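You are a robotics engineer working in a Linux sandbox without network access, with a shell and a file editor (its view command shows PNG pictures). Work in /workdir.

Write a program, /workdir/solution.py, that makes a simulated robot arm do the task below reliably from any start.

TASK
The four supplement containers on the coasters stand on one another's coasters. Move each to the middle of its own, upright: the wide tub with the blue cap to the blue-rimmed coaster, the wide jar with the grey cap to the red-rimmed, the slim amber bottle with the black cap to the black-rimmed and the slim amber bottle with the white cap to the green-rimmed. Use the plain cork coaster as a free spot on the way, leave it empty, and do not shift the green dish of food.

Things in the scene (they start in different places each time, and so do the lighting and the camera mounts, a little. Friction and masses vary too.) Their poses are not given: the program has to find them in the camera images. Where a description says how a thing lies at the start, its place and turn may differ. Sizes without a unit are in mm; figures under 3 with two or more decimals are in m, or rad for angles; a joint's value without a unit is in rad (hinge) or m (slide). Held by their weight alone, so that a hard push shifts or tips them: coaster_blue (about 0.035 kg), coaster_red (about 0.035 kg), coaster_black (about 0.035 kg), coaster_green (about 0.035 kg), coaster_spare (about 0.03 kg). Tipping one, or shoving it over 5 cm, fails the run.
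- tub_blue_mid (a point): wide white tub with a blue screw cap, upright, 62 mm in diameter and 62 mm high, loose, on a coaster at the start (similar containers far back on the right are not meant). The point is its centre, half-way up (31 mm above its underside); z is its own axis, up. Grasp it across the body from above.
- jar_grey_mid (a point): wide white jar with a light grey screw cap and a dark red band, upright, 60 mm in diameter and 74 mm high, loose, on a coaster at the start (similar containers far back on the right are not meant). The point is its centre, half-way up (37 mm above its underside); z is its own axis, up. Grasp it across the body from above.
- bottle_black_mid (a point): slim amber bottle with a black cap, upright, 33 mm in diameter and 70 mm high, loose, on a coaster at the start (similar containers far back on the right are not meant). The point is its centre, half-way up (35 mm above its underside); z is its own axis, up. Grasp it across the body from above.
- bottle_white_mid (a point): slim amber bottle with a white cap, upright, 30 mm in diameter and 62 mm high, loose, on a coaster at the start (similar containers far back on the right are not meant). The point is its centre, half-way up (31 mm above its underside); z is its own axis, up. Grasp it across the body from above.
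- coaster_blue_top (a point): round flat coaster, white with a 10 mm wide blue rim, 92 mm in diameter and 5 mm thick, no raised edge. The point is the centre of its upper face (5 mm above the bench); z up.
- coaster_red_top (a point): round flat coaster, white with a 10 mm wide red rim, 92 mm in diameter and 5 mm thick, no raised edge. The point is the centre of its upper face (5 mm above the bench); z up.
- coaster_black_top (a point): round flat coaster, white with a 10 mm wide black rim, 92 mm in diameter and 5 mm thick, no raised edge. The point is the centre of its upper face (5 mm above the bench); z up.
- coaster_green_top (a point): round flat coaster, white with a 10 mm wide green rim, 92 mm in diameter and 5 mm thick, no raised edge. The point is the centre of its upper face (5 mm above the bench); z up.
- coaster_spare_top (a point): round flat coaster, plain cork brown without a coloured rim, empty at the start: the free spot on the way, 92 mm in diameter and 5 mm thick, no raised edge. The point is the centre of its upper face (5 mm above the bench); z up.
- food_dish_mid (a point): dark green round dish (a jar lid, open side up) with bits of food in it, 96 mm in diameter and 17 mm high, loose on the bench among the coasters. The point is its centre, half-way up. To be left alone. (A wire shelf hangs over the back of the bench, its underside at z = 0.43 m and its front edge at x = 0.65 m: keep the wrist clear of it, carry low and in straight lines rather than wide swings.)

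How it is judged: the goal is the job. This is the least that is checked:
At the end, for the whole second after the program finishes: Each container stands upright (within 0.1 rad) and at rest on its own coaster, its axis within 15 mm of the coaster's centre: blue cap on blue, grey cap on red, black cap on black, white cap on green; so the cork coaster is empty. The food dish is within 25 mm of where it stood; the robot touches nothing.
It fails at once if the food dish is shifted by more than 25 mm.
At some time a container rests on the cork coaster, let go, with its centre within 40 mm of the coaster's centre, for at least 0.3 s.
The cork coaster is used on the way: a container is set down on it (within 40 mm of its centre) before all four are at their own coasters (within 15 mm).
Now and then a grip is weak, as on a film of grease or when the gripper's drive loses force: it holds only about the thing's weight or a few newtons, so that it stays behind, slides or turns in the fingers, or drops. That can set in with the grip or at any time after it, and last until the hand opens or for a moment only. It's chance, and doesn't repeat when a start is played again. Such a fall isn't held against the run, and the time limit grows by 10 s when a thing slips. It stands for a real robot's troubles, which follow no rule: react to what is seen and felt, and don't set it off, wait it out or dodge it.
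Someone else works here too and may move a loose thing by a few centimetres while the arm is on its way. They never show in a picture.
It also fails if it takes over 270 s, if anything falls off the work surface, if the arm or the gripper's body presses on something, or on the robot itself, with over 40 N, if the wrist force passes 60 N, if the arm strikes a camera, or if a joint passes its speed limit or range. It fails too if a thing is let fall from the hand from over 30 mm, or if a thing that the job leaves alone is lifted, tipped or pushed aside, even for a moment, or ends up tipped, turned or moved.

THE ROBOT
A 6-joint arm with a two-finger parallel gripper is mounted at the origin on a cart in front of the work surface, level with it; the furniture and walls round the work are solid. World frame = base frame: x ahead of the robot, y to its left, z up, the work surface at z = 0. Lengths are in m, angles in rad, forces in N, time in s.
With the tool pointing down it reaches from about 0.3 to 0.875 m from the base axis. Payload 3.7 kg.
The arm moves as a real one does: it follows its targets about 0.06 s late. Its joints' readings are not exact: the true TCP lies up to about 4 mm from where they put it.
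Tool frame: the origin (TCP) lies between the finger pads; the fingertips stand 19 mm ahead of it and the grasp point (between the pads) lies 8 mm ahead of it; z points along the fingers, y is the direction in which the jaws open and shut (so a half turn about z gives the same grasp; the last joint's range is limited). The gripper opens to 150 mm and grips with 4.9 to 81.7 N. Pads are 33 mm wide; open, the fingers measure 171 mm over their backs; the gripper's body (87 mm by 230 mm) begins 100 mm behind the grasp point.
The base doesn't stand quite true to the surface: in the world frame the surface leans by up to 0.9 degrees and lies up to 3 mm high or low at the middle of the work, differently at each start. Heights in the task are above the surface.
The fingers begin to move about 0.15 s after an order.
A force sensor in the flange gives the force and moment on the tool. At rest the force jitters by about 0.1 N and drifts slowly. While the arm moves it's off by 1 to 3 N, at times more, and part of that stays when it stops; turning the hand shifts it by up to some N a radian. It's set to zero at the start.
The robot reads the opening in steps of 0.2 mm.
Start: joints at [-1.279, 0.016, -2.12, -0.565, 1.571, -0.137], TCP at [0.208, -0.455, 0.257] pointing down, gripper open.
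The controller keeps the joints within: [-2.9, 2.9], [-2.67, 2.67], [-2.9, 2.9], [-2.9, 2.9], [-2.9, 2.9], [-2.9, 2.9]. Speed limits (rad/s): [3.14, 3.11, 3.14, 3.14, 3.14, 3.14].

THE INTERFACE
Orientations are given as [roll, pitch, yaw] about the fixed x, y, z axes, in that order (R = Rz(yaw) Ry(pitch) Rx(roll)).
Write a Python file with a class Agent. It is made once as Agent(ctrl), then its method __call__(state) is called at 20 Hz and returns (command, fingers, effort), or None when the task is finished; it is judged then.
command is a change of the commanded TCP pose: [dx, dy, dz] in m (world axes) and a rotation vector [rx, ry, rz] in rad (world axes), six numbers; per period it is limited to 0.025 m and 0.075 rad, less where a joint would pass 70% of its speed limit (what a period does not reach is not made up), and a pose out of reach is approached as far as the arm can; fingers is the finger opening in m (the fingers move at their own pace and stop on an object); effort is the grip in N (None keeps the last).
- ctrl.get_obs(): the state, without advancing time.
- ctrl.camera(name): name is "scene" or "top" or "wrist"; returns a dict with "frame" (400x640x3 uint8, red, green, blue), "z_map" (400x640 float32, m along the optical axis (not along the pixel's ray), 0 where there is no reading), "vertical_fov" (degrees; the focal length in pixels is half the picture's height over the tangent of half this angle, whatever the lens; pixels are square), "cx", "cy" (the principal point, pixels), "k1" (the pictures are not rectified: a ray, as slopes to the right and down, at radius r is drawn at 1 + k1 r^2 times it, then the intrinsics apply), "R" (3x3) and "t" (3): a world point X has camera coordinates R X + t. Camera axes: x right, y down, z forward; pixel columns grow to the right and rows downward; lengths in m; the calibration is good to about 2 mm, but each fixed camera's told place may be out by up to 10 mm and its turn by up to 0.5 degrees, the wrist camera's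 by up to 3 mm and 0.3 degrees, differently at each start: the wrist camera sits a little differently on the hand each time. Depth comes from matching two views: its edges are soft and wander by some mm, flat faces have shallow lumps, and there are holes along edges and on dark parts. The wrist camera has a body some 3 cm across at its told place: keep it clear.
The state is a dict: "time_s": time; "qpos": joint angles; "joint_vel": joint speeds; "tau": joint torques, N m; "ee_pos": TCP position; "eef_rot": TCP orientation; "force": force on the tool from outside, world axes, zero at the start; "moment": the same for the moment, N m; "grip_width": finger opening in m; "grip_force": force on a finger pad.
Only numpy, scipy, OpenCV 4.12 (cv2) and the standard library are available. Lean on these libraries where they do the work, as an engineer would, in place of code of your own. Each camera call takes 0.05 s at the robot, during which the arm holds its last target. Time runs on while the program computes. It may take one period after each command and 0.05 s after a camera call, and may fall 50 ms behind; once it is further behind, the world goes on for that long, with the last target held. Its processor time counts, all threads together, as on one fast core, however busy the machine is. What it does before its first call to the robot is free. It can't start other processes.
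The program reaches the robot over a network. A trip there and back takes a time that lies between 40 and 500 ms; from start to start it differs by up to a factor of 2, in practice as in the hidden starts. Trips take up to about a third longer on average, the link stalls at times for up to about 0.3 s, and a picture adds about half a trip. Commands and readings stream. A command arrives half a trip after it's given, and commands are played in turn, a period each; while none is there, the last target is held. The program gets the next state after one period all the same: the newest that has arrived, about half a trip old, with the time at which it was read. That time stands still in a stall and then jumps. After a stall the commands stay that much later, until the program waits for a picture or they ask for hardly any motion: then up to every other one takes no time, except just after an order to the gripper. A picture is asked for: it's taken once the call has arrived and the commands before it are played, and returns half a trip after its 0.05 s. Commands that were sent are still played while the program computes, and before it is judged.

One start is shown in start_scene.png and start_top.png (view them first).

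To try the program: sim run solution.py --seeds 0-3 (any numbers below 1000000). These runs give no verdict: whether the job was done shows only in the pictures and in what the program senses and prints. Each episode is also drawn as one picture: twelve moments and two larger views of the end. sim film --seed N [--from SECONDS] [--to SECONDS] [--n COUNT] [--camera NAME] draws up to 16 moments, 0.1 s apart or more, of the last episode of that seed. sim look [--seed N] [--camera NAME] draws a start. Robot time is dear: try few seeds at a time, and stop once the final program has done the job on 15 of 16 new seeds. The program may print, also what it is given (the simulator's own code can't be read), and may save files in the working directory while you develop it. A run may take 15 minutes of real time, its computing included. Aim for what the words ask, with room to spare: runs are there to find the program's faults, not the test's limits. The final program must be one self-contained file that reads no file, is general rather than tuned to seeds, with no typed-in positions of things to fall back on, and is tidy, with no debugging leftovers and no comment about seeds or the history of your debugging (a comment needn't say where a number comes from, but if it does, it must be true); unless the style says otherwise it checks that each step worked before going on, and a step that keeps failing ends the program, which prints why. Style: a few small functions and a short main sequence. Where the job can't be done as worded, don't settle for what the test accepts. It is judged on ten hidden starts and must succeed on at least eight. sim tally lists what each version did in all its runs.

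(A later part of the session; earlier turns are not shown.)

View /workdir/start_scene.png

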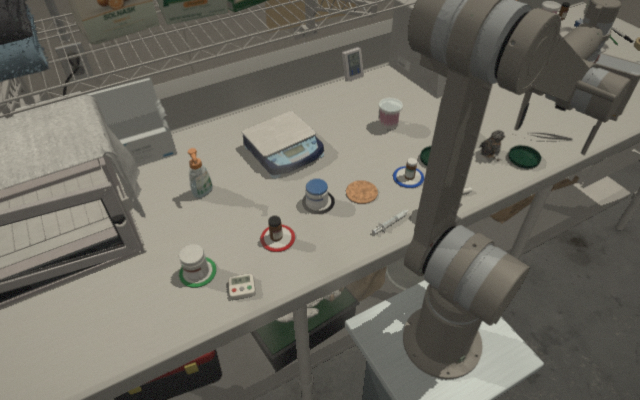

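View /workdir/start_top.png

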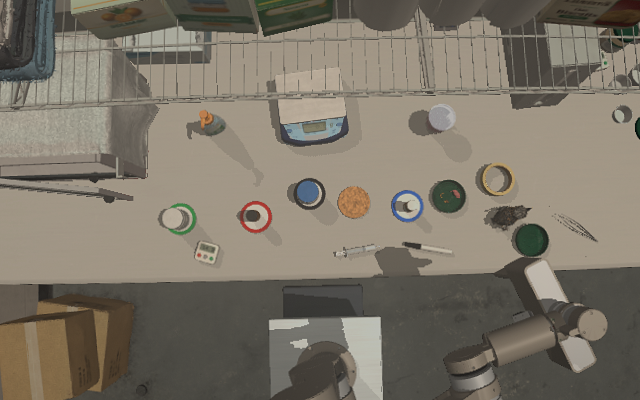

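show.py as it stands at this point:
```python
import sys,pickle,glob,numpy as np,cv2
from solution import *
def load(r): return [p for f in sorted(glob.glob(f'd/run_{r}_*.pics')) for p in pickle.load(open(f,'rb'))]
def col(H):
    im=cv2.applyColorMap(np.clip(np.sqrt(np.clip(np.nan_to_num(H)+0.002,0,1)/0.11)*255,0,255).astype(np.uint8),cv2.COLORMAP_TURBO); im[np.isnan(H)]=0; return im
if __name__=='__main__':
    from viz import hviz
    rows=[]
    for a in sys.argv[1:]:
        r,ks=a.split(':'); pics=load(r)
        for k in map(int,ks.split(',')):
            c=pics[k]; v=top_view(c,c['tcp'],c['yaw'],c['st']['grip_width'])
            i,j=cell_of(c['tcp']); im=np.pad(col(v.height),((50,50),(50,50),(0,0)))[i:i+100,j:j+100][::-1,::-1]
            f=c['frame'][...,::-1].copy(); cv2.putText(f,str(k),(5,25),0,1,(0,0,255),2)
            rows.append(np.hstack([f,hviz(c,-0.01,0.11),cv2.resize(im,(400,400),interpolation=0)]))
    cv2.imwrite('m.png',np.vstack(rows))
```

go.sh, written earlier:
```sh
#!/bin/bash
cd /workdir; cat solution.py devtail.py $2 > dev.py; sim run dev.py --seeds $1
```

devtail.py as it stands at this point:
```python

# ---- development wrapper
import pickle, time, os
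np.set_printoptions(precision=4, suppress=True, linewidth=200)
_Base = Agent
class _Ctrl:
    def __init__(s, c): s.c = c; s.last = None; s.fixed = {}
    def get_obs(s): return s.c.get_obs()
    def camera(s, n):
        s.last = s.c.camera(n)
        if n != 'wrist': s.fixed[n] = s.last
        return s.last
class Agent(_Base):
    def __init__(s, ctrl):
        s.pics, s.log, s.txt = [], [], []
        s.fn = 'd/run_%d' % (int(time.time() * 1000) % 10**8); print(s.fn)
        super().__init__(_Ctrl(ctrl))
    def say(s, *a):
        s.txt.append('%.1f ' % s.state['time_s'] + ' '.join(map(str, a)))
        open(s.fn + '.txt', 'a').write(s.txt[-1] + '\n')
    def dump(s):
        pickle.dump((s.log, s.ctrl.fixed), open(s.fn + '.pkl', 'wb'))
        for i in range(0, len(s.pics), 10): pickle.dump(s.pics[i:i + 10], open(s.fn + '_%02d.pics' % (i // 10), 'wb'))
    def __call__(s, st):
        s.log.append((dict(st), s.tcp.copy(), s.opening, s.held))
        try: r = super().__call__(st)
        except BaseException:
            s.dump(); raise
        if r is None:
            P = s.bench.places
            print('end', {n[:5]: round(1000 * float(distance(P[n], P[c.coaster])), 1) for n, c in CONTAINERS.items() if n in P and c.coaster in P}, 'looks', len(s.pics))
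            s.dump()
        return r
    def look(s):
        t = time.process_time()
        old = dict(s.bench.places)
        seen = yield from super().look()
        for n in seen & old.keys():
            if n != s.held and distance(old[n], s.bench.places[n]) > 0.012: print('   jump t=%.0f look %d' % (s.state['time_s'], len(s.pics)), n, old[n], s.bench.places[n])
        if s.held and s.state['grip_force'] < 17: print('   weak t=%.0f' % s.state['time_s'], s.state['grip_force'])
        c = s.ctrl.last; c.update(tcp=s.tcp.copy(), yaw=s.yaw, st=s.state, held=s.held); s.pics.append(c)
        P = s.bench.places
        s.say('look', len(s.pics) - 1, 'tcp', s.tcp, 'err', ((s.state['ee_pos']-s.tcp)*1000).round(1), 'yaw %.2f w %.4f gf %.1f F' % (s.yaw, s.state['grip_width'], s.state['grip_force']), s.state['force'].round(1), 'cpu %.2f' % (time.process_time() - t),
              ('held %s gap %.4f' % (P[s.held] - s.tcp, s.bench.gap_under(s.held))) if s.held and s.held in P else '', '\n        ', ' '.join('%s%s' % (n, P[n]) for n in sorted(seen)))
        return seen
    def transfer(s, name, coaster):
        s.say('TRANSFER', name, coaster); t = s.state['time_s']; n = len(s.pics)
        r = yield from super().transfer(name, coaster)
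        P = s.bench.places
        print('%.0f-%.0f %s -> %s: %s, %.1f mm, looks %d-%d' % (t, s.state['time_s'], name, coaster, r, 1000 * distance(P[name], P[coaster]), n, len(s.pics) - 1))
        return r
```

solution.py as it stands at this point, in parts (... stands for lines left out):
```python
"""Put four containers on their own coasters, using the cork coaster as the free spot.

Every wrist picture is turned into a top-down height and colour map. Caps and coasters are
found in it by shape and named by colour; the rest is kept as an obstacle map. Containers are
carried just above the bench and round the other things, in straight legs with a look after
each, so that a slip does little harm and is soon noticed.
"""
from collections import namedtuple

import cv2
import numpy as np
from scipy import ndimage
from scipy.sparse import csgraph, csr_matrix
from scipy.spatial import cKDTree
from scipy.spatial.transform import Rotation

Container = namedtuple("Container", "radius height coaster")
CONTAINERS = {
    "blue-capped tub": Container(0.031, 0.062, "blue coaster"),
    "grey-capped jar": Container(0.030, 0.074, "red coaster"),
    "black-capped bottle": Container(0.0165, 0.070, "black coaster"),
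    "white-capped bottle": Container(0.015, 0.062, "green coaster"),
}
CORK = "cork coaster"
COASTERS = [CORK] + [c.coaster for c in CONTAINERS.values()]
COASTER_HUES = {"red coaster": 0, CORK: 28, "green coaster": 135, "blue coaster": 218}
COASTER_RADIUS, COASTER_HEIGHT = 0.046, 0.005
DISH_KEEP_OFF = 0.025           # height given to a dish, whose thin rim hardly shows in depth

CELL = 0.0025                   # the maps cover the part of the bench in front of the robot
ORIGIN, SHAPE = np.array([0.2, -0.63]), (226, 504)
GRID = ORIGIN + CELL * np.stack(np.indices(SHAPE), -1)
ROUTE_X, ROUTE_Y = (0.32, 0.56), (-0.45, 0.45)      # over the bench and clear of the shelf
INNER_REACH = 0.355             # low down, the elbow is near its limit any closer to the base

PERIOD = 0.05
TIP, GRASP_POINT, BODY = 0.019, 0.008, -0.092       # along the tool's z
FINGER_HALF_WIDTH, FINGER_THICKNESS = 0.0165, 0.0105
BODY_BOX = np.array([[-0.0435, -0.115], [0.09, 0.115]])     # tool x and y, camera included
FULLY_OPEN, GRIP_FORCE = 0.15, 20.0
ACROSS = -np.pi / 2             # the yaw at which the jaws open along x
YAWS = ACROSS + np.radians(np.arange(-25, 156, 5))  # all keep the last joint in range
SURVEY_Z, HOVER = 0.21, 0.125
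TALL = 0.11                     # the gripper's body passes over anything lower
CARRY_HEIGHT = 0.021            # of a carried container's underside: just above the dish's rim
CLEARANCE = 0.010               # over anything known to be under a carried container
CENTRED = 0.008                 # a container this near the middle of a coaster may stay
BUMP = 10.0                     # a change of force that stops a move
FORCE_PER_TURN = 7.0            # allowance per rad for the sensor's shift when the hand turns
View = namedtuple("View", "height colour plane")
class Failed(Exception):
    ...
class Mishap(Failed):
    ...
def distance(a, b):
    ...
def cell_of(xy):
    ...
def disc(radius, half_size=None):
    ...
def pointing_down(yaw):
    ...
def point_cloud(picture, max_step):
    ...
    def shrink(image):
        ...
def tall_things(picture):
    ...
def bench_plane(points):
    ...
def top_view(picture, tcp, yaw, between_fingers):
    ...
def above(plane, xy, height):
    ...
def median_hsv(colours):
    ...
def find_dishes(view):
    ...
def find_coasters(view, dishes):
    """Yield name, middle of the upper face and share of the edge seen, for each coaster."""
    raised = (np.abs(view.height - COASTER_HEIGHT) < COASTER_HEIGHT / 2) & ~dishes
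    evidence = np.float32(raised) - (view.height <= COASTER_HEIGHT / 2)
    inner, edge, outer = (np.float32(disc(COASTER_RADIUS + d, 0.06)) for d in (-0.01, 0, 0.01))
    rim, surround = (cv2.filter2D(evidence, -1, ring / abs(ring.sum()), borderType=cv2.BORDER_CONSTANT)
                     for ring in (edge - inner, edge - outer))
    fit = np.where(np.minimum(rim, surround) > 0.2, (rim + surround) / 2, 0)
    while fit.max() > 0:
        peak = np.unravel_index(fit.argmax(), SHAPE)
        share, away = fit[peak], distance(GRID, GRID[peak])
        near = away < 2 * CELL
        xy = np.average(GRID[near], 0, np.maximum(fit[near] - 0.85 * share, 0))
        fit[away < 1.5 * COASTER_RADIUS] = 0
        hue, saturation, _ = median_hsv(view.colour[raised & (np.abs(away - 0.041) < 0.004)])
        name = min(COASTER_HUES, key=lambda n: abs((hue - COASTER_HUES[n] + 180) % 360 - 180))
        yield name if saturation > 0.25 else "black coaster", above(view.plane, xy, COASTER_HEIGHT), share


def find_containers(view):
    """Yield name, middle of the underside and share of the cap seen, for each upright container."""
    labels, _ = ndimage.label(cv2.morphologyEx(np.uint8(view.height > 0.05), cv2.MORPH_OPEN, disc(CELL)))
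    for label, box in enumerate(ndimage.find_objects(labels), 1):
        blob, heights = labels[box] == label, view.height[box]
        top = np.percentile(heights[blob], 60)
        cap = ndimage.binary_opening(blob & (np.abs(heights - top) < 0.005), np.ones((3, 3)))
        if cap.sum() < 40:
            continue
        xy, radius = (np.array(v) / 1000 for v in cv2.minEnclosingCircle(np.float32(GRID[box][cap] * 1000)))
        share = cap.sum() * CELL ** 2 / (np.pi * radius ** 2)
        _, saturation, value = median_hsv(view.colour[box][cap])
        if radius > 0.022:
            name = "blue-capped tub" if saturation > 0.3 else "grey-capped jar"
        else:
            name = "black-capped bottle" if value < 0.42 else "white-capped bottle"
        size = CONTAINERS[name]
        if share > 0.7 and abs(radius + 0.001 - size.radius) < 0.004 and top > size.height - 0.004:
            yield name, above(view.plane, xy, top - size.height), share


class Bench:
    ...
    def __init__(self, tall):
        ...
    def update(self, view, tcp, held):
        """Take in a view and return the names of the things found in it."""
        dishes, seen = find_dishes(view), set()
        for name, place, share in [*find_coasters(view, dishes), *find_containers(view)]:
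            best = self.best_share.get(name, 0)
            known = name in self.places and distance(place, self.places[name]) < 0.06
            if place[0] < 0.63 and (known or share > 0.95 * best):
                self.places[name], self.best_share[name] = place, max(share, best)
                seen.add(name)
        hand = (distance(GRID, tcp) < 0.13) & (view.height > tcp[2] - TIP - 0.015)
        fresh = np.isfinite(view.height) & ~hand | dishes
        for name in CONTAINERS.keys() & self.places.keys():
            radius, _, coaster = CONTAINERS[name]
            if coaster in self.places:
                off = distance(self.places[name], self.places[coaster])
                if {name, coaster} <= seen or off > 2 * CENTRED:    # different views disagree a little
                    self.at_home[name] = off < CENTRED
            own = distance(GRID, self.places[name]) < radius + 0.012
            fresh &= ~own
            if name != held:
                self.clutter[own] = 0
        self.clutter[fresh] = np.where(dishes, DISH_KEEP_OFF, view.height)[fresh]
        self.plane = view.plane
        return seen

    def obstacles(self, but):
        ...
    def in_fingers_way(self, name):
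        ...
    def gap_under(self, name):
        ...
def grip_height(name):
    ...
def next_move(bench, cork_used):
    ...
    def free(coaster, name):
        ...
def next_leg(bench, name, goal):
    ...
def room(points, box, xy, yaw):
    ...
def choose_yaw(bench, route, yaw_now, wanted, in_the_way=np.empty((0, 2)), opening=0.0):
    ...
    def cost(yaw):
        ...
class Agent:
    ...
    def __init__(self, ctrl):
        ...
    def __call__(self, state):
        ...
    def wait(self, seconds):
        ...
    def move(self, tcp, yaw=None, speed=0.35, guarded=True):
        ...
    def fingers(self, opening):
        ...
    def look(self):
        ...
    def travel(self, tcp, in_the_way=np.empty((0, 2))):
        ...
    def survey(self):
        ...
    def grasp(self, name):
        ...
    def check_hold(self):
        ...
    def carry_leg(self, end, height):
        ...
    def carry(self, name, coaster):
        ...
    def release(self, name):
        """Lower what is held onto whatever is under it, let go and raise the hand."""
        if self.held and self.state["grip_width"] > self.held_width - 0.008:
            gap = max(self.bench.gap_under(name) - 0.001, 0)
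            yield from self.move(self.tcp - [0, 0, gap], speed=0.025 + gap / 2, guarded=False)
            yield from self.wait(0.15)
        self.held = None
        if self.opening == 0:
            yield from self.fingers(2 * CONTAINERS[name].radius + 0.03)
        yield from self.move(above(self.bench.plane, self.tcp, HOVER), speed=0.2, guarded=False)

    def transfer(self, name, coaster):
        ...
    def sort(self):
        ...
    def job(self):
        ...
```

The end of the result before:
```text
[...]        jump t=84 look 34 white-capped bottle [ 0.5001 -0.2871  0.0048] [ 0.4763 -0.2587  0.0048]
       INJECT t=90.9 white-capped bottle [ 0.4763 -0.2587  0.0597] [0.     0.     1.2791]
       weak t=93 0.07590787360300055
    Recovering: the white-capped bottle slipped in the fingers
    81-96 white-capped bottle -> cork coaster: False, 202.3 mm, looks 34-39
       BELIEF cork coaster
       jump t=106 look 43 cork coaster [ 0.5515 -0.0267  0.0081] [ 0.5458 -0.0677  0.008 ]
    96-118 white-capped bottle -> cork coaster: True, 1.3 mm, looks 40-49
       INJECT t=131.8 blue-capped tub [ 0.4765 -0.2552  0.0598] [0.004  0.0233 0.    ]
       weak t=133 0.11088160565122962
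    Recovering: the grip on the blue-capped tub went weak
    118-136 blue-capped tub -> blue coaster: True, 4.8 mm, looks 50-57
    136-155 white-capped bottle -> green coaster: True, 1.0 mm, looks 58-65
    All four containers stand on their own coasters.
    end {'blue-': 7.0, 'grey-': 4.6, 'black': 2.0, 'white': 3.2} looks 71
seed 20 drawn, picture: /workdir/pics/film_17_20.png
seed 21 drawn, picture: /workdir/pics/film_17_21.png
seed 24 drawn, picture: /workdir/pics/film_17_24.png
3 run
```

```bash
cd /workdir; python3 - <<'E'
s=open('solution.py').read()
def rep(a,b):
    global s
    assert s.count(a)==1,a
    s=s.replace(a,b)
rep("0.15, 20.0","0.15, 15.0")
rep("from collections import namedtuple\n","from collections import namedtuple\nfrom contextlib import suppress\n")
rep("""            yield from self.move(self.tcp - [0, 0, gap], speed=0.025 + gap / 2, guarded=False)
""","""            with suppress(Mishap):      # touching down early is fine
                yield from self.move(self.tcp - [0, 0, gap], speed=0.025 + gap / 3)
""")
open('solution.py','w').write(s)
E
sed -i "s/\['grip_force'\] < 17/['grip_force'] < 13.5/" devtail.py
./go.sh 3,6,25
cat > margins.py <<'E'
import solution as S, numpy as np, glob
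from show import load
from collections import defaultdict
last=[None]; m=S.median_hsv
def spy(c): last[0]=m(c); return last[0]
S.median_hsv=spy
np.set_printoptions(precision=2,suppress=True)
D=defaultdict(list)
for f in sorted(glob.glob('d/run_*.pkl')):
    r=f[6:-4]; P={}
    for k,c in enumerate(load(r)):
        v=S.top_view(c,c['tcp'],c['yaw'],c['st']['grip_width']+(0.004 if c['held'] else -0.016))
        for g in (S.find_coasters(v,S.find_dishes(v)),S.find_containers(v)):
            for n,p,s in g:
                h=last[0].copy(); h[0]=h[0]-360*(h[0]>330); D[n].append(np.r_[h,s])
                if 'coaster' in n:
                    if n in P and S.distance(p,P[n])>0.02: print(r,k,n,p,P[n],s,h)
                    else: P[n]=p
                elif p[0]>0.6 or abs(p[1])>0.46: print(r,k,n,p,s)
for n,d in D.items(): print(n,len(d),'min',np.min(d,0),'max',np.max(d,0))
E
python3 margins.py
```

```text
seed 3: ran (123.09 s, 2.93 s of it while the program computed)
  peaks (forces smoothed over 0.04 s; joint_speed as a share of its limit): {'wrist_N': 3.74, 'joint_speed': 0.6}
  printed:
    d/run_20678608
    9-23 black-capped bottle -> cork coaster: True, 1.0 mm, looks 5-11
    23-43 blue-capped tub -> blue coaster: True, 1.0 mm, looks 12-20
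    43-57 black-capped bottle -> black coaster: True, 0.1 mm, looks 21-27
    57-75 grey-capped jar -> cork coaster: True, 1.2 mm, looks 28-36
    75-91 white-capped bottle -> green coaster: True, 0.4 mm, looks 37-43
    91-112 grey-capped jar -> red coaster: True, 1.0 mm, looks 44-53
    All four containers stand on their own coasters.
    end {'blue-': 1.2, 'grey-': 4.2, 'black': 4.4, 'white': 3.7} looks 59
seed 6: ran (140.33 s, 2.17 s of it while the program computed)
  peaks (forces smoothed over 0.04 s; joint_speed as a share of its limit): {'wrist_N': 3.82, 'joint_speed': 0.58}
  printed:
    d/run_20678684
    Recovering: the grey-capped jar slipped in the fingers
       jump t=23 look 9 grey-capped jar [ 0.4863 -0.0975  0.0113] [ 0.4838 -0.1113  0.0107]
    10-23 grey-capped jar -> cork coaster: False, 160.0 mm, looks 5-9
    23-39 grey-capped jar -> cork coaster: True, 1.2 mm, looks 10-16
    39-62 black-capped bottle -> black coaster: True, 1.0 mm, looks 17-26
    62-85 blue-capped tub -> blue coaster: True, 3.1 mm, looks 27-36
    85-107 white-capped bottle -> green coaster: True, 3.1 mm, looks 37-46
    107-129 grey-capped jar -> red coaster: True, 0.5 mm, looks 47-57
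    All four containers stand on their own coasters.
    end {'blue-': 3.7, 'grey-': 2.9, 'black': 2.1, 'white': 3.2} looks 63
seed 25: ran (168.72 s, 3.22 s of it while the program computed)
  peaks (forces smoothed over 0.04 s; joint_speed as a share of its limit): {'wrist_N': 5.72, 'joint_speed': 0.52}
  printed:
    d/run_20679139
    11-31 blue-capped tub -> cork coaster: True, 2.1 mm, looks 5-13
    31-47 black-capped bottle -> black coaster: True, 3.2 mm, looks 14-20
       weak t=55 9.759855661625352
    Recovering: the blue-capped tub slipped in the fingers
    47-58 blue-capped tub -> blue coaster: False, 334.4 mm, looks 21-24
    58-79 blue-capped tub -> blue coaster: True, 0.6 mm, looks 25-34
    79-108 white-capped bottle -> cork coaster: True, 2.4 mm, looks 35-47
    108-131 grey-capped jar -> red coaster: True, 2.0 mm, looks 48-56
    131-157 white-capped bottle -> green coaster: True, 0.8 mm, looks 57-66
    All four containers stand on their own coasters.
    end {'blue-': 3.6, 'grey-': 2.1, 'black': 4.6, 'white': 0.8} looks 72
seed 3 drawn, picture: /workdir/pics/film_20_3.png
seed 6 drawn, picture: /workdir/pics/film_20_6.png
seed 25 drawn, picture: /workdir/pics/film_20_25.png
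3 run
20336260 53 black-capped bottle [ 0.43 -0.55 -0.01] 0.735901252261989
20336260 64 white-capped bottle [ 0.43 -0.55  0.  ] 0.741830875215656
blue coaster 153 min [215.47   0.61   0.36   0.24] max [227.82   0.85   1.08   0.93]
green coaster 133 min [132.78   0.56   0.35   0.24] max [139.17   0.69   1.05   0.91]
blue-capped tub 118 min [214.5    0.54   0.29   0.73] max [217.82   0.64   1.05   1.  ]
white-capped bottle 162 min [-22.27   0.     0.45   0.74] max [329.63   0.61   1.36   1.08]
cork coaster 235 min [23.12  0.44  0.36  0.23] max [32.79  0.54  1.01  0.93]
black coaster 213 min [216.83   0.03   0.06   0.22] max [316.78   0.2    0.38   0.93]
red coaster 201 min [-0.8   0.65  0.41  0.23] max [0.95 0.83 1.14 0.94]
grey-capped jar 162 min [-26.79   0.     0.43   0.71] max [325.64   0.17   1.26   1.  ]
black-capped bottle 145 min [-29.46   0.     0.07   0.72] max [328.77   0.14   0.41   1.04]
```

```bash
cd /workdir; sed -i 's/^for n,d in D.items.*/for n,d in D.items(): print(n,len(d),np.percentile(np.array(d)[:,2],[0,2,10,50,90,98,100]))/; s/D\[n\].append(np.r_\[h,s\])/abs(p[1])<0.5 and D[n].append(np.r_[h,s])/' margins.py; python3 margins.py; grep -A1 -E "look [6-9] " d/run_20678684.txt; python3 show.py 20678684:7,8,9
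```

View /workdir/m.png

```text
20336260 53 black-capped bottle [ 0.43 -0.55 -0.01] 0.735901252261989
20336260 64 white-capped bottle [ 0.43 -0.55  0.  ] 0.741830875215656
blue coaster 153 [0.36 0.37 0.45 0.91 1.03 1.06 1.08]
green coaster 133 [0.35 0.35 0.6  0.83 0.96 1.01 1.05]
blue-capped tub 118 [0.29 0.3  0.36 0.62 0.92 0.95 1.05]
white-capped bottle 161 [0.46 0.46 0.47 0.89 1.28 1.33 1.36]
cork coaster 235 [0.36 0.37 0.52 0.9  0.98 1.   1.01]
black coaster 213 [0.06 0.07 0.09 0.15 0.22 0.37 0.38]
red coaster 201 [0.41 0.42 0.75 1.01 1.08 1.11 1.14]
grey-capped jar 162 [0.43 0.43 0.45 0.93 1.2  1.22 1.26]
black-capped bottle 144 [0.07 0.07 0.09 0.19 0.25 0.29 0.3 ]
15.0 look 6 tcp [ 0.4866 -0.0933  0.0556] err [ 0.2 -0.2  0.4] yaw -1.57 w 0.1200 gf 0.0 F [ 1.6 -1.2  0.6] cpu 0.09  
         black coaster[ 0.4866 -0.0926  0.0104] grey-capped jar[ 0.4863 -0.095   0.0111]
17.5 look 7 tcp [ 0.4863 -0.095   0.0721] err [ 0.3 -0.2  0.9] yaw -1.57 w 0.0575 gf 15.0 F [ 1.5 -1.1 -1.4] cpu 0.06 held [-0.0013  0.0006 -0.0442] gap 0.0177 
         black coaster[ 0.4865 -0.093   0.0102] grey-capped jar[ 0.485  -0.0944  0.0279]
20.1 look 8 tcp [ 0.4863 -0.095   0.0712] err [ 0.1 -0.1  0.2] yaw 0.00 w 0.0569 gf 15.8 F [-5.8 -0.6  0.1] cpu 0.07 held [ 0.     -0.0025 -0.0597] gap 0.0013 
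         black coaster[ 0.486  -0.0958  0.0103] cork coaster[0.4768 0.0484 0.011 ] grey-capped jar[ 0.4863 -0.0975  0.0115] red coaster[ 0.4719 -0.279   0.0097]
22.7 look 9 tcp [ 0.4863 -0.095   0.1303] err [ 0.1 -0.2 -0.1] yaw 0.00 w 0.0901 gf 0.0 F [-6.2 -0.8 -0.7] cpu 0.06  
         black coaster[ 0.4858 -0.0958  0.01  ] cork coaster[0.4782 0.0486 0.0106] green coaster[0.5673 0.1802 0.0104] grey-capped jar[ 0.4838 -0.1113  0.0107] red coaster[ 0.4715 -0.2791  0.0093] white-capped bottle[ 0.473  -0.2787  0.0097]
```

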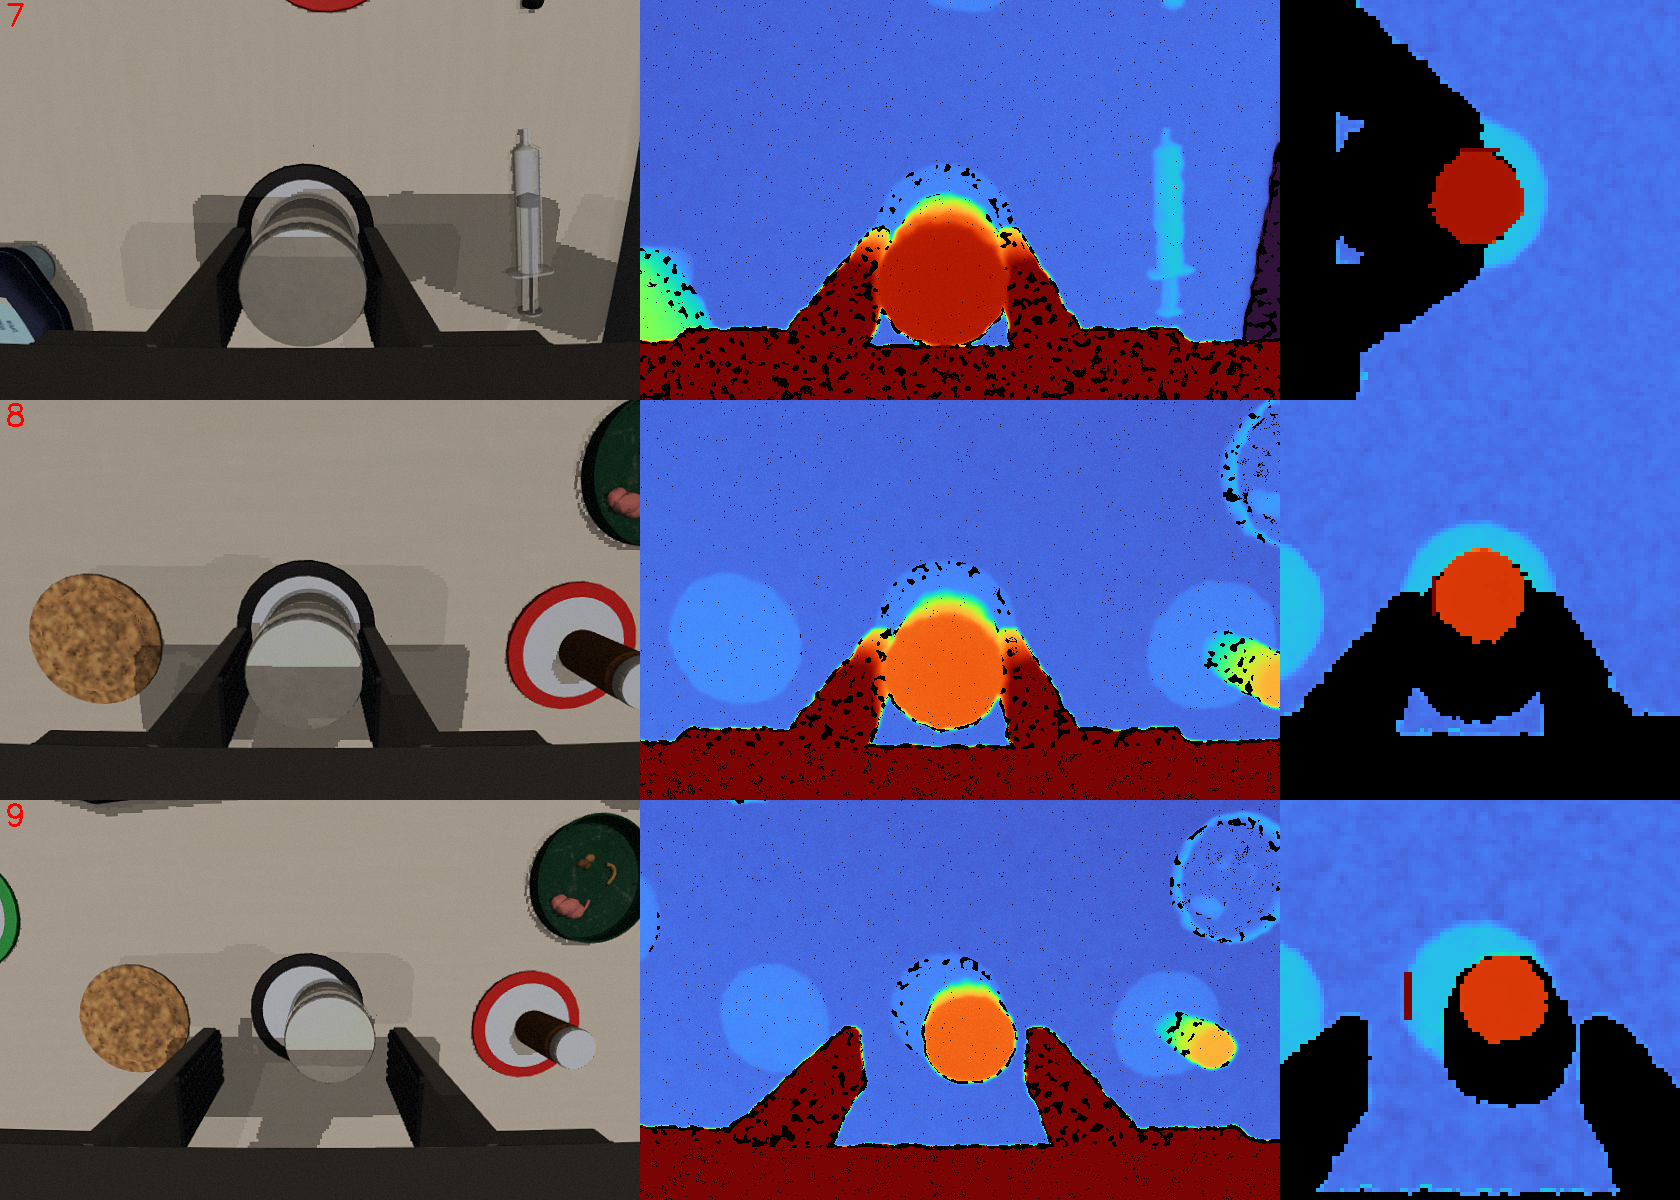

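```bash
cd /workdir; python3 - <<'E'
s=open('solution.py').read()
def rep(a,b):
    global s
    assert s.count(a)==1,a
    s=s.replace(a,b)
rep("""        hue, saturation, _ = median_hsv(view.colour[raised & (np.abs(away - 0.041) < 0.004)])
""","""        hue, saturation, value = median_hsv(view.colour[raised & (np.abs(away - 0.041) < 0.004)])
""")
rep("""        yield name if saturation > 0.25 else "black coaster", above(view.plane, xy, COASTER_HEIGHT), share
""","""        if saturation < 0.32 or value < 0.18:
            name = "black coaster"
        yield name, above(view.plane, xy, COASTER_HEIGHT), share
""")
rep("if saturation > 0.3 else","if saturation > 0.35 else")
rep("value < 0.42","value < 0.38")
rep("if place[0] < 0.63 and (known or share > 0.95 * best):","if (np.abs(place[:2]) < WORK_AREA).all() and (known or share > 0.95 * best):")
rep("""ROUTE_X, ROUTE_Y =""","""WORK_AREA = (0.63, 0.50)        # look-alikes beyond this x and |y| are not meant
ROUTE_X, ROUTE_Y =""")
open('solution.py','w').write(s)
E
sim film --seed 6 --from 20.2 --to 22.4 --n 12 --camera wrist; cat solution.py
```

```text
picture: /workdir/pics/part_0_6.png
"""Put four containers on their own coasters, using the cork coaster as the free spot.

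Every wrist picture is turned into a top-down height and colour map. Caps and coasters are
found in it by shape and named by colour; the rest is kept as an obstacle map. Containers are
carried just above the bench and round the other things, in straight legs with a look after
each, so that a slip does little harm and is soon noticed.
"""
from collections import namedtuple
from contextlib import suppress

import cv2
import numpy as np
from scipy import ndimage
from scipy.sparse import csgraph, csr_matrix
from scipy.spatial import cKDTree
from scipy.spatial.transform import Rotation

Container = namedtuple("Container", "radius height coaster")
CONTAINERS = {
    "blue-capped tub": Container(0.031, 0.062, "blue coaster"),
    "grey-capped jar": Container(0.030, 0.074, "red coaster"),
    "black-capped bottle": Container(0.0165, 0.070, "black coaster"),
    "white-capped bottle": Container(0.015, 0.062, "green coaster"),
}
CORK = "cork coaster"
COASTERS = [CORK] + [c.coaster for c in CONTAINERS.values()]
COASTER_HUES = {"red coaster": 0, CORK: 28, "green coaster": 135, "blue coaster": 218}
COASTER_RADIUS, COASTER_HEIGHT = 0.046, 0.005
DISH_KEEP_OFF = 0.025           # height given to a dish, whose thin rim hardly shows in depth

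CELL = 0.0025                   # the maps cover the part of the bench in front of the robot
ORIGIN, SHAPE = np.array([0.2, -0.63]), (226, 504)
GRID = ORIGIN + CELL * np.stack(np.indices(SHAPE), -1)
WORK_AREA = (0.63, 0.50)        # look-alikes beyond this x and |y| are not meant
ROUTE_X, ROUTE_Y = (0.32, 0.56), (-0.45, 0.45)      # over the bench and clear of the shelf
INNER_REACH = 0.355             # low down, the elbow is near its limit any closer to the base

PERIOD = 0.05
TIP, GRASP_POINT, BODY = 0.019, 0.008, -0.092       # along the tool's z
FINGER_HALF_WIDTH, FINGER_THICKNESS = 0.0165, 0.0105
BODY_BOX = np.array([[-0.0435, -0.115], [0.09, 0.115]])     # tool x and y, camera included
FULLY_OPEN, GRIP_FORCE = 0.15, 15.0
ACROSS = -np.pi / 2             # the yaw at which the jaws open along x
YAWS = ACROSS + np.radians(np.arange(-25, 156, 5))  # all keep the last joint in range
SURVEY_Z, HOVER = 0.21, 0.125
TALL = 0.11                     # the gripper's body passes over anything lower
CARRY_HEIGHT = 0.021            # of a carried container's underside: just above the dish's rim
CLEARANCE = 0.010               # over anything known to be under a carried container
CENTRED = 0.008                 # a container this near the middle of a coaster may stay
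BUMP = 10.0                     # a change of force that stops a move
FORCE_PER_TURN = 7.0            # allowance per rad for the sensor's shift when the hand turns

View = namedtuple("View", "height colour plane")


class Failed(Exception):
    """The job cannot go on."""


class Mishap(Failed):
    """A step did not work and may be tried again."""


# ---------------------------------------------------------------- seeing

def distance(a, b):
    return np.hypot(a[..., 0] - b[..., 0], a[..., 1] - b[..., 1])


def cell_of(xy):
    index = np.rint((xy[..., :2] - ORIGIN) / CELL).astype(int)
    return tuple(np.clip(index[..., k], 0, SHAPE[k] - 1) for k in (0, 1))


def disc(radius, half_size=None):
    n = int((half_size or radius) / CELL)
    return np.uint8(np.hypot(*np.mgrid[-n:n + 1, -n:n + 1]) * CELL <= radius)


def pointing_down(yaw):
    return Rotation.from_euler("xyz", [np.pi, 0, yaw])


def point_cloud(picture, max_step):
    """World points over the map and their colours, at half resolution, without smeared edges."""
    def shrink(image):
        return cv2.resize(np.float32(image), None, fx=0.5, fy=0.5, interpolation=cv2.INTER_AREA)

    weight = cv2.blur(shrink(picture["z_map"] > 0), (3, 3))
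    depth = cv2.blur(shrink(picture["z_map"]), (3, 3)) / np.maximum(weight, 1e-3)
    step = cv2.morphologyEx(depth, cv2.MORPH_GRADIENT, np.ones((3, 3), np.uint8))
    row, column = np.nonzero((weight > 0) & (step < max_step * depth))
    focal = len(picture["z_map"]) / 2 / np.tan(np.radians(picture["vertical_fov"]) / 2)
    u, v = (2 * column + 0.5 - picture["cx"]) / focal, (2 * row + 0.5 - picture["cy"]) / focal
    scale = 1.0
    for _ in range(3):
        scale = 1 + picture["k1"] * (u * u + v * v) / scale ** 2
    rays = np.c_[u / scale, v / scale, np.ones_like(u)]
    points = (rays * depth[row, column, None] - picture["t"]) @ picture["R"]
    keep = ((points[:, :2] > ORIGIN) & (points[:, :2] < GRID[-1, -1])).all(1) & (points[:, 2] > -0.03)
    return points[keep], shrink(picture["frame"])[row[keep], column[keep]]


def tall_things(picture):
    """Places over the bench where a fixed camera sees something between TALL and the shelf."""
    points, _ = point_cloud(picture, 0.06)
    return points[(points[:, 0] > 0.4) & (points[:, 2] > TALL) & (points[:, 2] < 0.36), :2]


def bench_plane(points):
    """Coefficients of z = a x + b y + c through the bare bench."""
    points = points[np.abs(points[:, 2]) < 0.025][::7]
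    rows, z = np.c_[points[:, :2], np.ones(len(points))], points[:, 2]
    plane = np.array([0, 0, np.median(z)])
    for band in (0.008, 0.004, 0.002, 0.0015):
        near = np.abs(rows @ plane - z) < band
        plane = np.linalg.lstsq(rows[near], z[near], rcond=None)[0]
    return plane


def top_view(picture, tcp, yaw, between_fingers):
    """Height above the bench (NaN where unseen) and colour relative to the bench, per cell."""
    points, colour = point_cloud(picture, 0.035)
    x, y, z = pointing_down(yaw).inv().apply(points - tcp).T
    finger = ((np.abs(x) < FINGER_HALF_WIDTH + 0.012) & (z < TIP + 0.010)
              & (np.abs(y) > between_fingers / 2) & (np.abs(y) < FULLY_OPEN / 2 + 0.025))
    keep = ~finger & (z > BODY + 0.025)
    points, colour = points[keep], colour[keep]
    plane = bench_plane(points)
    height = points[:, 2] - points[:, :2] @ plane[:2] - plane[2]
    colour /= np.percentile(colour[np.abs(height) < 0.002][::7], 80, axis=0)
    view = View(np.full(SHAPE, np.nan, np.float32), np.zeros(SHAPE + (3,), np.float32), plane)
    order = np.argsort(height)
    cells = cell_of(points[order])
    view.height[cells], view.colour[cells] = height[order], colour[order]
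    return view


def above(plane, xy, height):
    return np.r_[xy[:2], plane @ np.r_[xy[:2], 1] + height]


def median_hsv(colours):
    return cv2.cvtColor(np.median(colours, 0)[None, None], cv2.COLOR_RGB2HSV)[0, 0]


def find_dishes(view):
    """Cells of low green things that are broader than a coaster's rim."""
    hue, saturation, _ = cv2.split(cv2.cvtColor(view.colour, cv2.COLOR_RGB2HSV))
    green = np.uint8((np.abs(hue - 135) < 45) & (saturation > 0.2) & (view.height < 0.02))
    green = cv2.morphologyEx(green, cv2.MORPH_CLOSE, disc(0.006))
    return cv2.dilate(cv2.morphologyEx(green, cv2.MORPH_OPEN, disc(0.011)), disc(0.006)) > 0


def find_coasters(view, dishes):
    """Yield name, middle of the upper face and share of the edge seen, for each coaster."""
    raised = (np.abs(view.height - COASTER_HEIGHT) < COASTER_HEIGHT / 2) & ~dishes
    evidence = np.float32(raised) - (view.height <= COASTER_HEIGHT / 2)
    inner, edge, outer = (np.float32(disc(COASTER_RADIUS + d, 0.06)) for d in (-0.01, 0, 0.01))
    rim, surround = (cv2.filter2D(evidence, -1, ring / abs(ring.sum()), borderType=cv2.BORDER_CONSTANT)
                     for ring in (edge - inner, edge - outer))
    fit = np.where(np.minimum(rim, surround) > 0.2, (rim + surround) / 2, 0)
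    while fit.max() > 0:
        peak = np.unravel_index(fit.argmax(), SHAPE)
        share, away = fit[peak], distance(GRID, GRID[peak])
        near = away < 2 * CELL
        xy = np.average(GRID[near], 0, np.maximum(fit[near] - 0.85 * share, 0))
        fit[away < 1.5 * COASTER_RADIUS] = 0
        hue, saturation, value = median_hsv(view.colour[raised & (np.abs(away - 0.041) < 0.004)])
        name = min(COASTER_HUES, key=lambda n: abs((hue - COASTER_HUES[n] + 180) % 360 - 180))
        if saturation < 0.32 or value < 0.18:
            name = "black coaster"
        yield name, above(view.plane, xy, COASTER_HEIGHT), share


def find_containers(view):
    """Yield name, middle of the underside and share of the cap seen, for each upright container."""
    labels, _ = ndimage.label(cv2.morphologyEx(np.uint8(view.height > 0.05), cv2.MORPH_OPEN, disc(CELL)))
    for label, box in enumerate(ndimage.find_objects(labels), 1):
        blob, heights = labels[box] == label, view.height[box]
        top = np.percentile(heights[blob], 60)
        cap = ndimage.binary_opening(blob & (np.abs(heights - top) < 0.005), np.ones((3, 3)))
        if cap.sum() < 40:
            continue
        xy, radius = (np.array(v) / 1000 for v in cv2.minEnclosingCircle(np.float32(GRID[box][cap] * 1000)))
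        share = cap.sum() * CELL ** 2 / (np.pi * radius ** 2)
        _, saturation, value = median_hsv(view.colour[box][cap])
        if radius > 0.022:
            name = "blue-capped tub" if saturation > 0.35 else "grey-capped jar"
        else:
            name = "black-capped bottle" if value < 0.38 else "white-capped bottle"
        size = CONTAINERS[name]
        if share > 0.7 and abs(radius + 0.001 - size.radius) < 0.004 and top > size.height - 0.004:
            yield name, above(view.plane, xy, top - size.height), share


class Bench:
    """What is known of the bench: containers and coasters by name, all else as obstacles."""

    def __init__(self, tall):
        self.tall = np.unique(tall.round(2), axis=0)
        self.clutter = np.zeros(SHAPE, np.float32)
        self.places, self.best_share, self.at_home, self.plane = {}, {}, {}, np.zeros(3)

    def update(self, view, tcp, held):
        """Take in a view and return the names of the things found in it."""
        dishes, seen = find_dishes(view), set()
        for name, place, share in [*find_coasters(view, dishes), *find_containers(view)]:
            best = self.best_share.get(name, 0)
            known = name in self.places and distance(place, self.places[name]) < 0.06
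            if (np.abs(place[:2]) < WORK_AREA).all() and (known or share > 0.95 * best):
                self.places[name], self.best_share[name] = place, max(share, best)
                seen.add(name)
        hand = (distance(GRID, tcp) < 0.13) & (view.height > tcp[2] - TIP - 0.015)
        fresh = np.isfinite(view.height) & ~hand | dishes
        for name in CONTAINERS.keys() & self.places.keys():
            radius, _, coaster = CONTAINERS[name]
            if coaster in self.places:
                off = distance(self.places[name], self.places[coaster])
                if {name, coaster} <= seen or off > 2 * CENTRED:    # different views disagree a little
                    self.at_home[name] = off < CENTRED
            own = distance(GRID, self.places[name]) < radius + 0.012
            fresh &= ~own
            if name != held:
                self.clutter[own] = 0
        self.clutter[fresh] = np.where(dishes, DISH_KEEP_OFF, view.height)[fresh]
        self.plane = view.plane
        return seen

    def obstacles(self, but):
        """Heights of everything but one container."""
        heights = cv2.medianBlur(self.clutter, 3)
        for name in CONTAINERS.keys() & self.places.keys() - {but}:
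            size = CONTAINERS[name]
            heights[distance(GRID, self.places[name]) < size.radius + CELL] = size.height + COASTER_HEIGHT
        return heights

    def in_fingers_way(self, name):
        """Places of things that reach up to the fingertips when they hold this container."""
        return GRID[self.obstacles(name) > CONTAINERS[name].height / 2 - 0.018]

    def gap_under(self, name):
        place = self.places[name]
        on_coaster = any(distance(place, self.places[c]) < COASTER_RADIUS + CONTAINERS[name].radius
                         for c in COASTERS)
        return place[2] - above(self.plane, place, on_coaster * COASTER_HEIGHT)[2]


# ---------------------------------------------------------------- planning

def grip_height(name):
    """Height of the TCP over a container's underside when it is gripped half-way up."""
    return CONTAINERS[name].height / 2 + GRASP_POINT


def next_move(bench, cork_used):
    """The container to move next and the coaster it goes to, or None when all are at home."""
    def free(coaster, name):
        return all(distance(places[other], places[coaster]) > COASTER_RADIUS + 0.025
                   for other in CONTAINERS if other != name)

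    places = bench.places
    astray = [name for name in CONTAINERS if not bench.at_home.get(name)]
    for name in astray:
        if cork_used and free(CONTAINERS[name].coaster, name):
            return name, CONTAINERS[name].coaster
    for coaster in COASTERS:
        for name in sorted(astray, key=lambda n: distance(places[n], places[coaster])):
            if free(coaster, name) and (not cork_used or distance(places[name], places[coaster]) > CENTRED):
                return name, coaster
    if astray:
        raise Failed("no coaster is free")
    return None


def next_leg(bench, name, goal):
    """End of the first leg of the lowest short route to the goal, and the height to carry at.

    The last legs are short, so that a container that has slid down cannot shove the coaster far.
    """
    start, goal, (radius, height, _) = bench.places[name][:2], goal[:2], CONTAINERS[name]
    if distance(start, goal) < radius + 0.015:
        return goal, CARRY_HEIGHT
    heights = bench.obstacles(name)
    under_fingers = cv2.dilate(heights, disc(radius + 0.024)) - (height / 2 - 0.015)
    to_clear = np.maximum(cv2.dilate(heights, disc(radius + 0.012)), under_fingers)
    close_by = cv2.dilate(to_clear, disc(0.02))
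    lattice = np.mgrid[ROUTE_X[0]:ROUTE_X[1] + 0.01:0.02, ROUTE_Y[0]:ROUTE_Y[1]:0.03].reshape(2, -1).T
    nodes = np.vstack([goal, start, lattice[cKDTree(bench.tall).query(lattice)[0] > 0.125]])
    a, b = cKDTree(nodes).query_pairs(0.28, output_type="ndarray").T
    samples, length = np.linspace(nodes[a], nodes[b], 16), distance(nodes[a], nodes[b])
    cells = cell_of(samples)
    peak = np.maximum(to_clear[cells].max(0), COASTER_HEIGHT)
    cost = 0.15 + length * (1 + 60 * (peak + to_clear[cells].mean(0) + close_by[cells].mean(0) / 2))
    cost += 0.15 * (to_clear[cells][[0, -1]] > 0.004).sum(0)    # rather stop over bare bench
    cost += 10 * ((a == 0) & (length > 0.16))
    cost += 1000 * np.maximum(INNER_REACH - distance(samples, np.zeros(2)), 0).sum(0)
    graph = csr_matrix((cost, (a, b)), shape=(len(nodes),) * 2)
    following = csgraph.dijkstra(graph, directed=False, indices=0, return_predecessors=True)[1][1]
    end = nodes[following] if following > 0 else goal + (start - goal) * (radius + 0.008) / distance(start, goal)
    return end, max(to_clear[cell_of(np.linspace(start, end, 100))].max() + CLEARANCE, CARRY_HEIGHT)


def room(points, box, xy, yaw):
    """Least distance from the points to a box in the tool's x and y, with the tool at xy and yaw."""
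    c, s = np.cos(yaw), np.sin(yaw)
    local = (points - xy[:2]) @ np.array([[c, s], [s, -c]])
    return np.maximum(box[0] - local, local - box[1]).max(1).min(initial=1.0)


def choose_yaw(bench, route, yaw_now, wanted, in_the_way=np.empty((0, 2)), opening=0.0):
    """The yaw nearest the wanted one that leaves room for the body and, at the end, the fingers.

    The hand turns between the first two points of the route and keeps its yaw to the third.
    """
    jaws = np.array([[-1], [1]]) * [FINGER_HALF_WIDTH, opening / 2 + FINGER_THICKNESS]
    tall = bench.tall[np.min([distance(bench.tall, p) for p in np.linspace(route[0], route[2], 5)], 0) < 0.2]
    in_the_way = in_the_way[distance(in_the_way, route[2]) < 0.11]

    def cost(yaw):
        poses = [*zip(np.linspace(route[0], route[1], 6), np.linspace(yaw_now, yaw, 6)),
                 *((p, yaw) for p in np.linspace(route[1], route[2], 4)[1:])]
        tight = np.sum([max(0.025 - room(tall, BODY_BOX, *pose), 0) for pose in poses[1:]])
        tight += max(0.015 - room(in_the_way, jaws, route[2], yaw), 0)
        return 200 * tight + abs(np.sin(yaw - wanted)) + 0.15 * abs(yaw - yaw_now)

    return min(YAWS, key=cost)


# ---------------------------------------------------------------- acting

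class Agent:
    """Runs the job as a generator that yields one motion command per period."""

    def __init__(self, ctrl):
        cv2.setNumThreads(1)
        self.ctrl, self.state = ctrl, ctrl.get_obs()
        self.tcp, self.yaw = np.array(self.state["ee_pos"]), self.state["eef_rot"][2]
        self.opening, self.held, self.held_width = FULLY_OPEN, None, 0.0
        self.bench = Bench(np.vstack([tall_things(ctrl.camera(name)) for name in ("top", "scene")]))
        self.cork_used, self.steps = False, self.job()

    def __call__(self, state):
        self.state = state
        try:
            command = next(self.steps, None)
        except Failed as reason:
            print(f"Giving up: {reason}")
            return None
        return None if command is None else (command, self.opening, GRIP_FORCE)

    def wait(self, seconds):
        for _ in range(round(seconds / PERIOD)):
            yield np.zeros(6)

    def move(self, tcp, yaw=None, speed=0.35, guarded=True):
        """Go in a straight line, starting and stopping softly; stop at a bump or a lost load."""
        shift, turn = tcp - self.tcp, 0.0 if yaw is None else yaw - self.yaw
        length, force = np.linalg.norm(shift), np.array(self.state["force"])
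        seconds = max(np.pi / 2 * length / speed, np.sqrt(5 * length), np.pi / 2 * abs(turn) / 1.4,
                      np.sqrt(abs(turn)))
        for share in np.diff(-np.cos(np.linspace(0, np.pi, int(seconds / PERIOD) + 2))) / 2:
            if guarded and np.linalg.norm(self.state["force"] - force) > BUMP + FORCE_PER_TURN * abs(turn):
                raise Mishap("the hand bumped into something")
            if guarded and self.held and self.state["grip_width"] < self.held_width - 0.008:
                raise Mishap(f"the {self.held} left the fingers")
            self.tcp, self.yaw = self.tcp + share * shift, self.yaw + share * turn
            if self.held:
                self.bench.places[self.held] = self.bench.places[self.held] + share * shift
            yield share * np.r_[shift, 0, 0, turn]

    def fingers(self, opening):
        """Order an opening and wait until the fingers have moved and come to rest."""
        self.opening, before, readings = opening, self.state["grip_width"], {}
        for _ in range(round(4.0 / PERIOD)):
            yield np.zeros(6)
            readings[self.state["time_s"]] = width = self.state["grip_width"]
            moved = abs(width - before) > 0.004 or abs(width - opening) < 0.002
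            if moved and len(readings) > 3 and np.ptp(list(readings.values())[-4:]) < 0.0005:
                break
        return width

    def look(self):
        """Update the bench from a wrist picture and return the names of the things seen."""
        yield from self.wait(0.1)
        before = self.state["grip_width"]
        picture = self.ctrl.camera("wrist")
        self.state = self.ctrl.get_obs()
        if np.linalg.norm(self.state["ee_pos"] - self.tcp) > 0.004:     # the arm fell short
            self.tcp = np.array(self.state["ee_pos"])
        between_fingers = min(before, self.state["grip_width"]) + (0.004 if self.held else -0.016)
        view = top_view(picture, self.tcp, self.yaw, between_fingers)
        return self.bench.update(view, self.tcp, self.held)

    def travel(self, tcp, in_the_way=np.empty((0, 2))):
        """Take the empty hand to a place above the containers, and look."""
        yaw = choose_yaw(self.bench, (self.tcp, tcp, tcp), self.yaw, ACROSS, in_the_way, self.opening)
        yield from self.move(tcp, yaw)
        return (yield from self.look())

    def survey(self):
        """Look along the whole bench, from the nearer end, until everything is found."""
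        self.opening, self.bench.places, self.bench.best_share = FULLY_OPEN, {}, {}
        for x in (0.46, 0.40, 0.50):
            for y in np.linspace(-0.30, 0.38, 5)[::1 if self.tcp[1] < 0 else -1]:
                yield from self.travel(np.array([x, y, SURVEY_Z]))
            missing = [name for name in [*CONTAINERS, *COASTERS] if name not in self.bench.places]
            if not missing:
                return
        raise Failed("not found, or not upright: " + ", ".join(missing))

    def grasp(self, name):
        """Close the fingers across the body of a container, looking again at every stage."""
        size, bench = CONTAINERS[name], self.bench
        self.opening = 2 * size.radius + 0.06
        for _ in range(3):
            place = bench.places[name]
            if name not in (yield from self.travel(place + [0, 0, HOVER], bench.in_fingers_way(name))):
                del bench.places[name]
                raise Mishap(f"the {name} is not where it was")
            if distance(place, bench.places[name]) < 0.008:
                break
        grip = np.array([0, 0, grip_height(name)])
        yield from self.move(bench.places[name] + grip, speed=0.12)
        if name not in (yield from self.look()) or distance(bench.places[name], self.tcp) > 0.012:
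            raise Mishap(f"the {name} moved away from between the fingers")
        yield from self.move(bench.places[name] + grip)
        width = yield from self.fingers(0.0)
        if abs(width - 2 * size.radius) > 0.008:
            raise Mishap(f"the fingers closed to {width * 1000:.0f} mm on the {name}")
        self.held, self.held_width = name, width

    def check_hold(self):
        """Look and feel whether the held container is still where it was gripped."""
        name = self.held
        if name not in (yield from self.look()):
            raise Mishap(f"the {name} is no longer upright between the fingers")
        sideways, _, below = pointing_down(self.yaw).inv().apply(self.bench.places[name] - self.tcp)
        if abs(sideways) > 0.006 or below > grip_height(name) + 0.004:
            raise Mishap(f"the {name} slipped in the fingers")
        if self.state["grip_force"] < 0.7 * GRIP_FORCE:
            raise Mishap(f"the grip on the {name} went weak")

    def carry_leg(self, end, height):
        """Turn the jaws in line with the leg, so that a slip cannot pull the load over, and go."""
        bench, name = self.bench, self.held
        place = bench.places[name]
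        shift = end - place[:2]
        wanted = np.arctan2(shift[1], shift[0]) + np.pi / 2 if np.hypot(*shift) > 0.015 else self.yaw
        yaw = choose_yaw(bench, (place[:2], place[:2], end), self.yaw, wanted,
                         bench.in_fingers_way(name), self.held_width + 0.03)
        start, end = (above(bench.plane, xy, height + grip_height(name))
                      for xy in (self.tcp, self.tcp[:2] + shift))
        turning = abs(yaw - self.yaw) > 0.3
        yield from self.move(start, yaw, speed=0.12)
        if turning:
            yield from self.check_hold()
        yield from self.move(end, speed=0.25)

    def carry(self, name, coaster):
        """Carry the held container until it hangs over the middle of the coaster."""
        yield from self.move(self.tcp + [0, 0, CARRY_HEIGHT - COASTER_HEIGHT], speed=0.05)
        for _ in range(14):
            yield from self.check_hold()
            if distance(self.bench.places[name], self.bench.places[coaster]) < 0.003:
                return
            yield from self.carry_leg(*next_leg(self.bench, name, self.bench.places[coaster]))
        raise Mishap(f"the {name} could not be centred over the {coaster}")

    def release(self, name):
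        """Lower what is held onto whatever is under it, let go and raise the hand."""
        if self.held and self.state["grip_width"] > self.held_width - 0.008:
            gap = max(self.bench.gap_under(name) - 0.001, 0)
            with suppress(Mishap):      # touching down early is fine
                yield from self.move(self.tcp - [0, 0, gap], speed=0.025 + gap / 3)
            yield from self.wait(0.15)
        self.held = None
        if self.opening == 0:
            yield from self.fingers(2 * CONTAINERS[name].radius + 0.03)
        yield from self.move(above(self.bench.plane, self.tcp, HOVER), speed=0.2, guarded=False)

    def transfer(self, name, coaster):
        """Move one container to a coaster and tell whether it is seen standing there."""
        try:
            yield from self.grasp(name)
            yield from self.carry(name, coaster)
        except Mishap as mishap:
            print(f"Recovering: {mishap}")
        yield from self.release(name)
        seen = yield from self.look()
        arrived = name in seen and distance(self.bench.places[name], self.bench.places[coaster]) < CENTRED
        if name not in seen or (arrived and coaster not in seen):
            yield from self.survey()
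        return distance(self.bench.places[name], self.bench.places[coaster]) < CENTRED

    def sort(self):
        """Move containers until none is known to be astray."""
        failures = 0
        for _ in range(16):
            move = next_move(self.bench, self.cork_used)
            if not move:
                return
            done = yield from self.transfer(*move)
            self.cork_used |= done and move[1] == CORK
            failures = 0 if done else failures + 1
            if failures == 4:
                raise Failed("four tries in a row failed, the last to put the %s on the %s" % move)
        raise Failed("the containers keep leaving their coasters")

    def job(self):
        yield from self.survey()
        yield from self.sort()
        yield from self.survey()        # check the result, and put right what has been disturbed
        yield from self.sort()
        print("All four containers stand on their own coasters.")
```

View /workdir/pics/part_0_6.png

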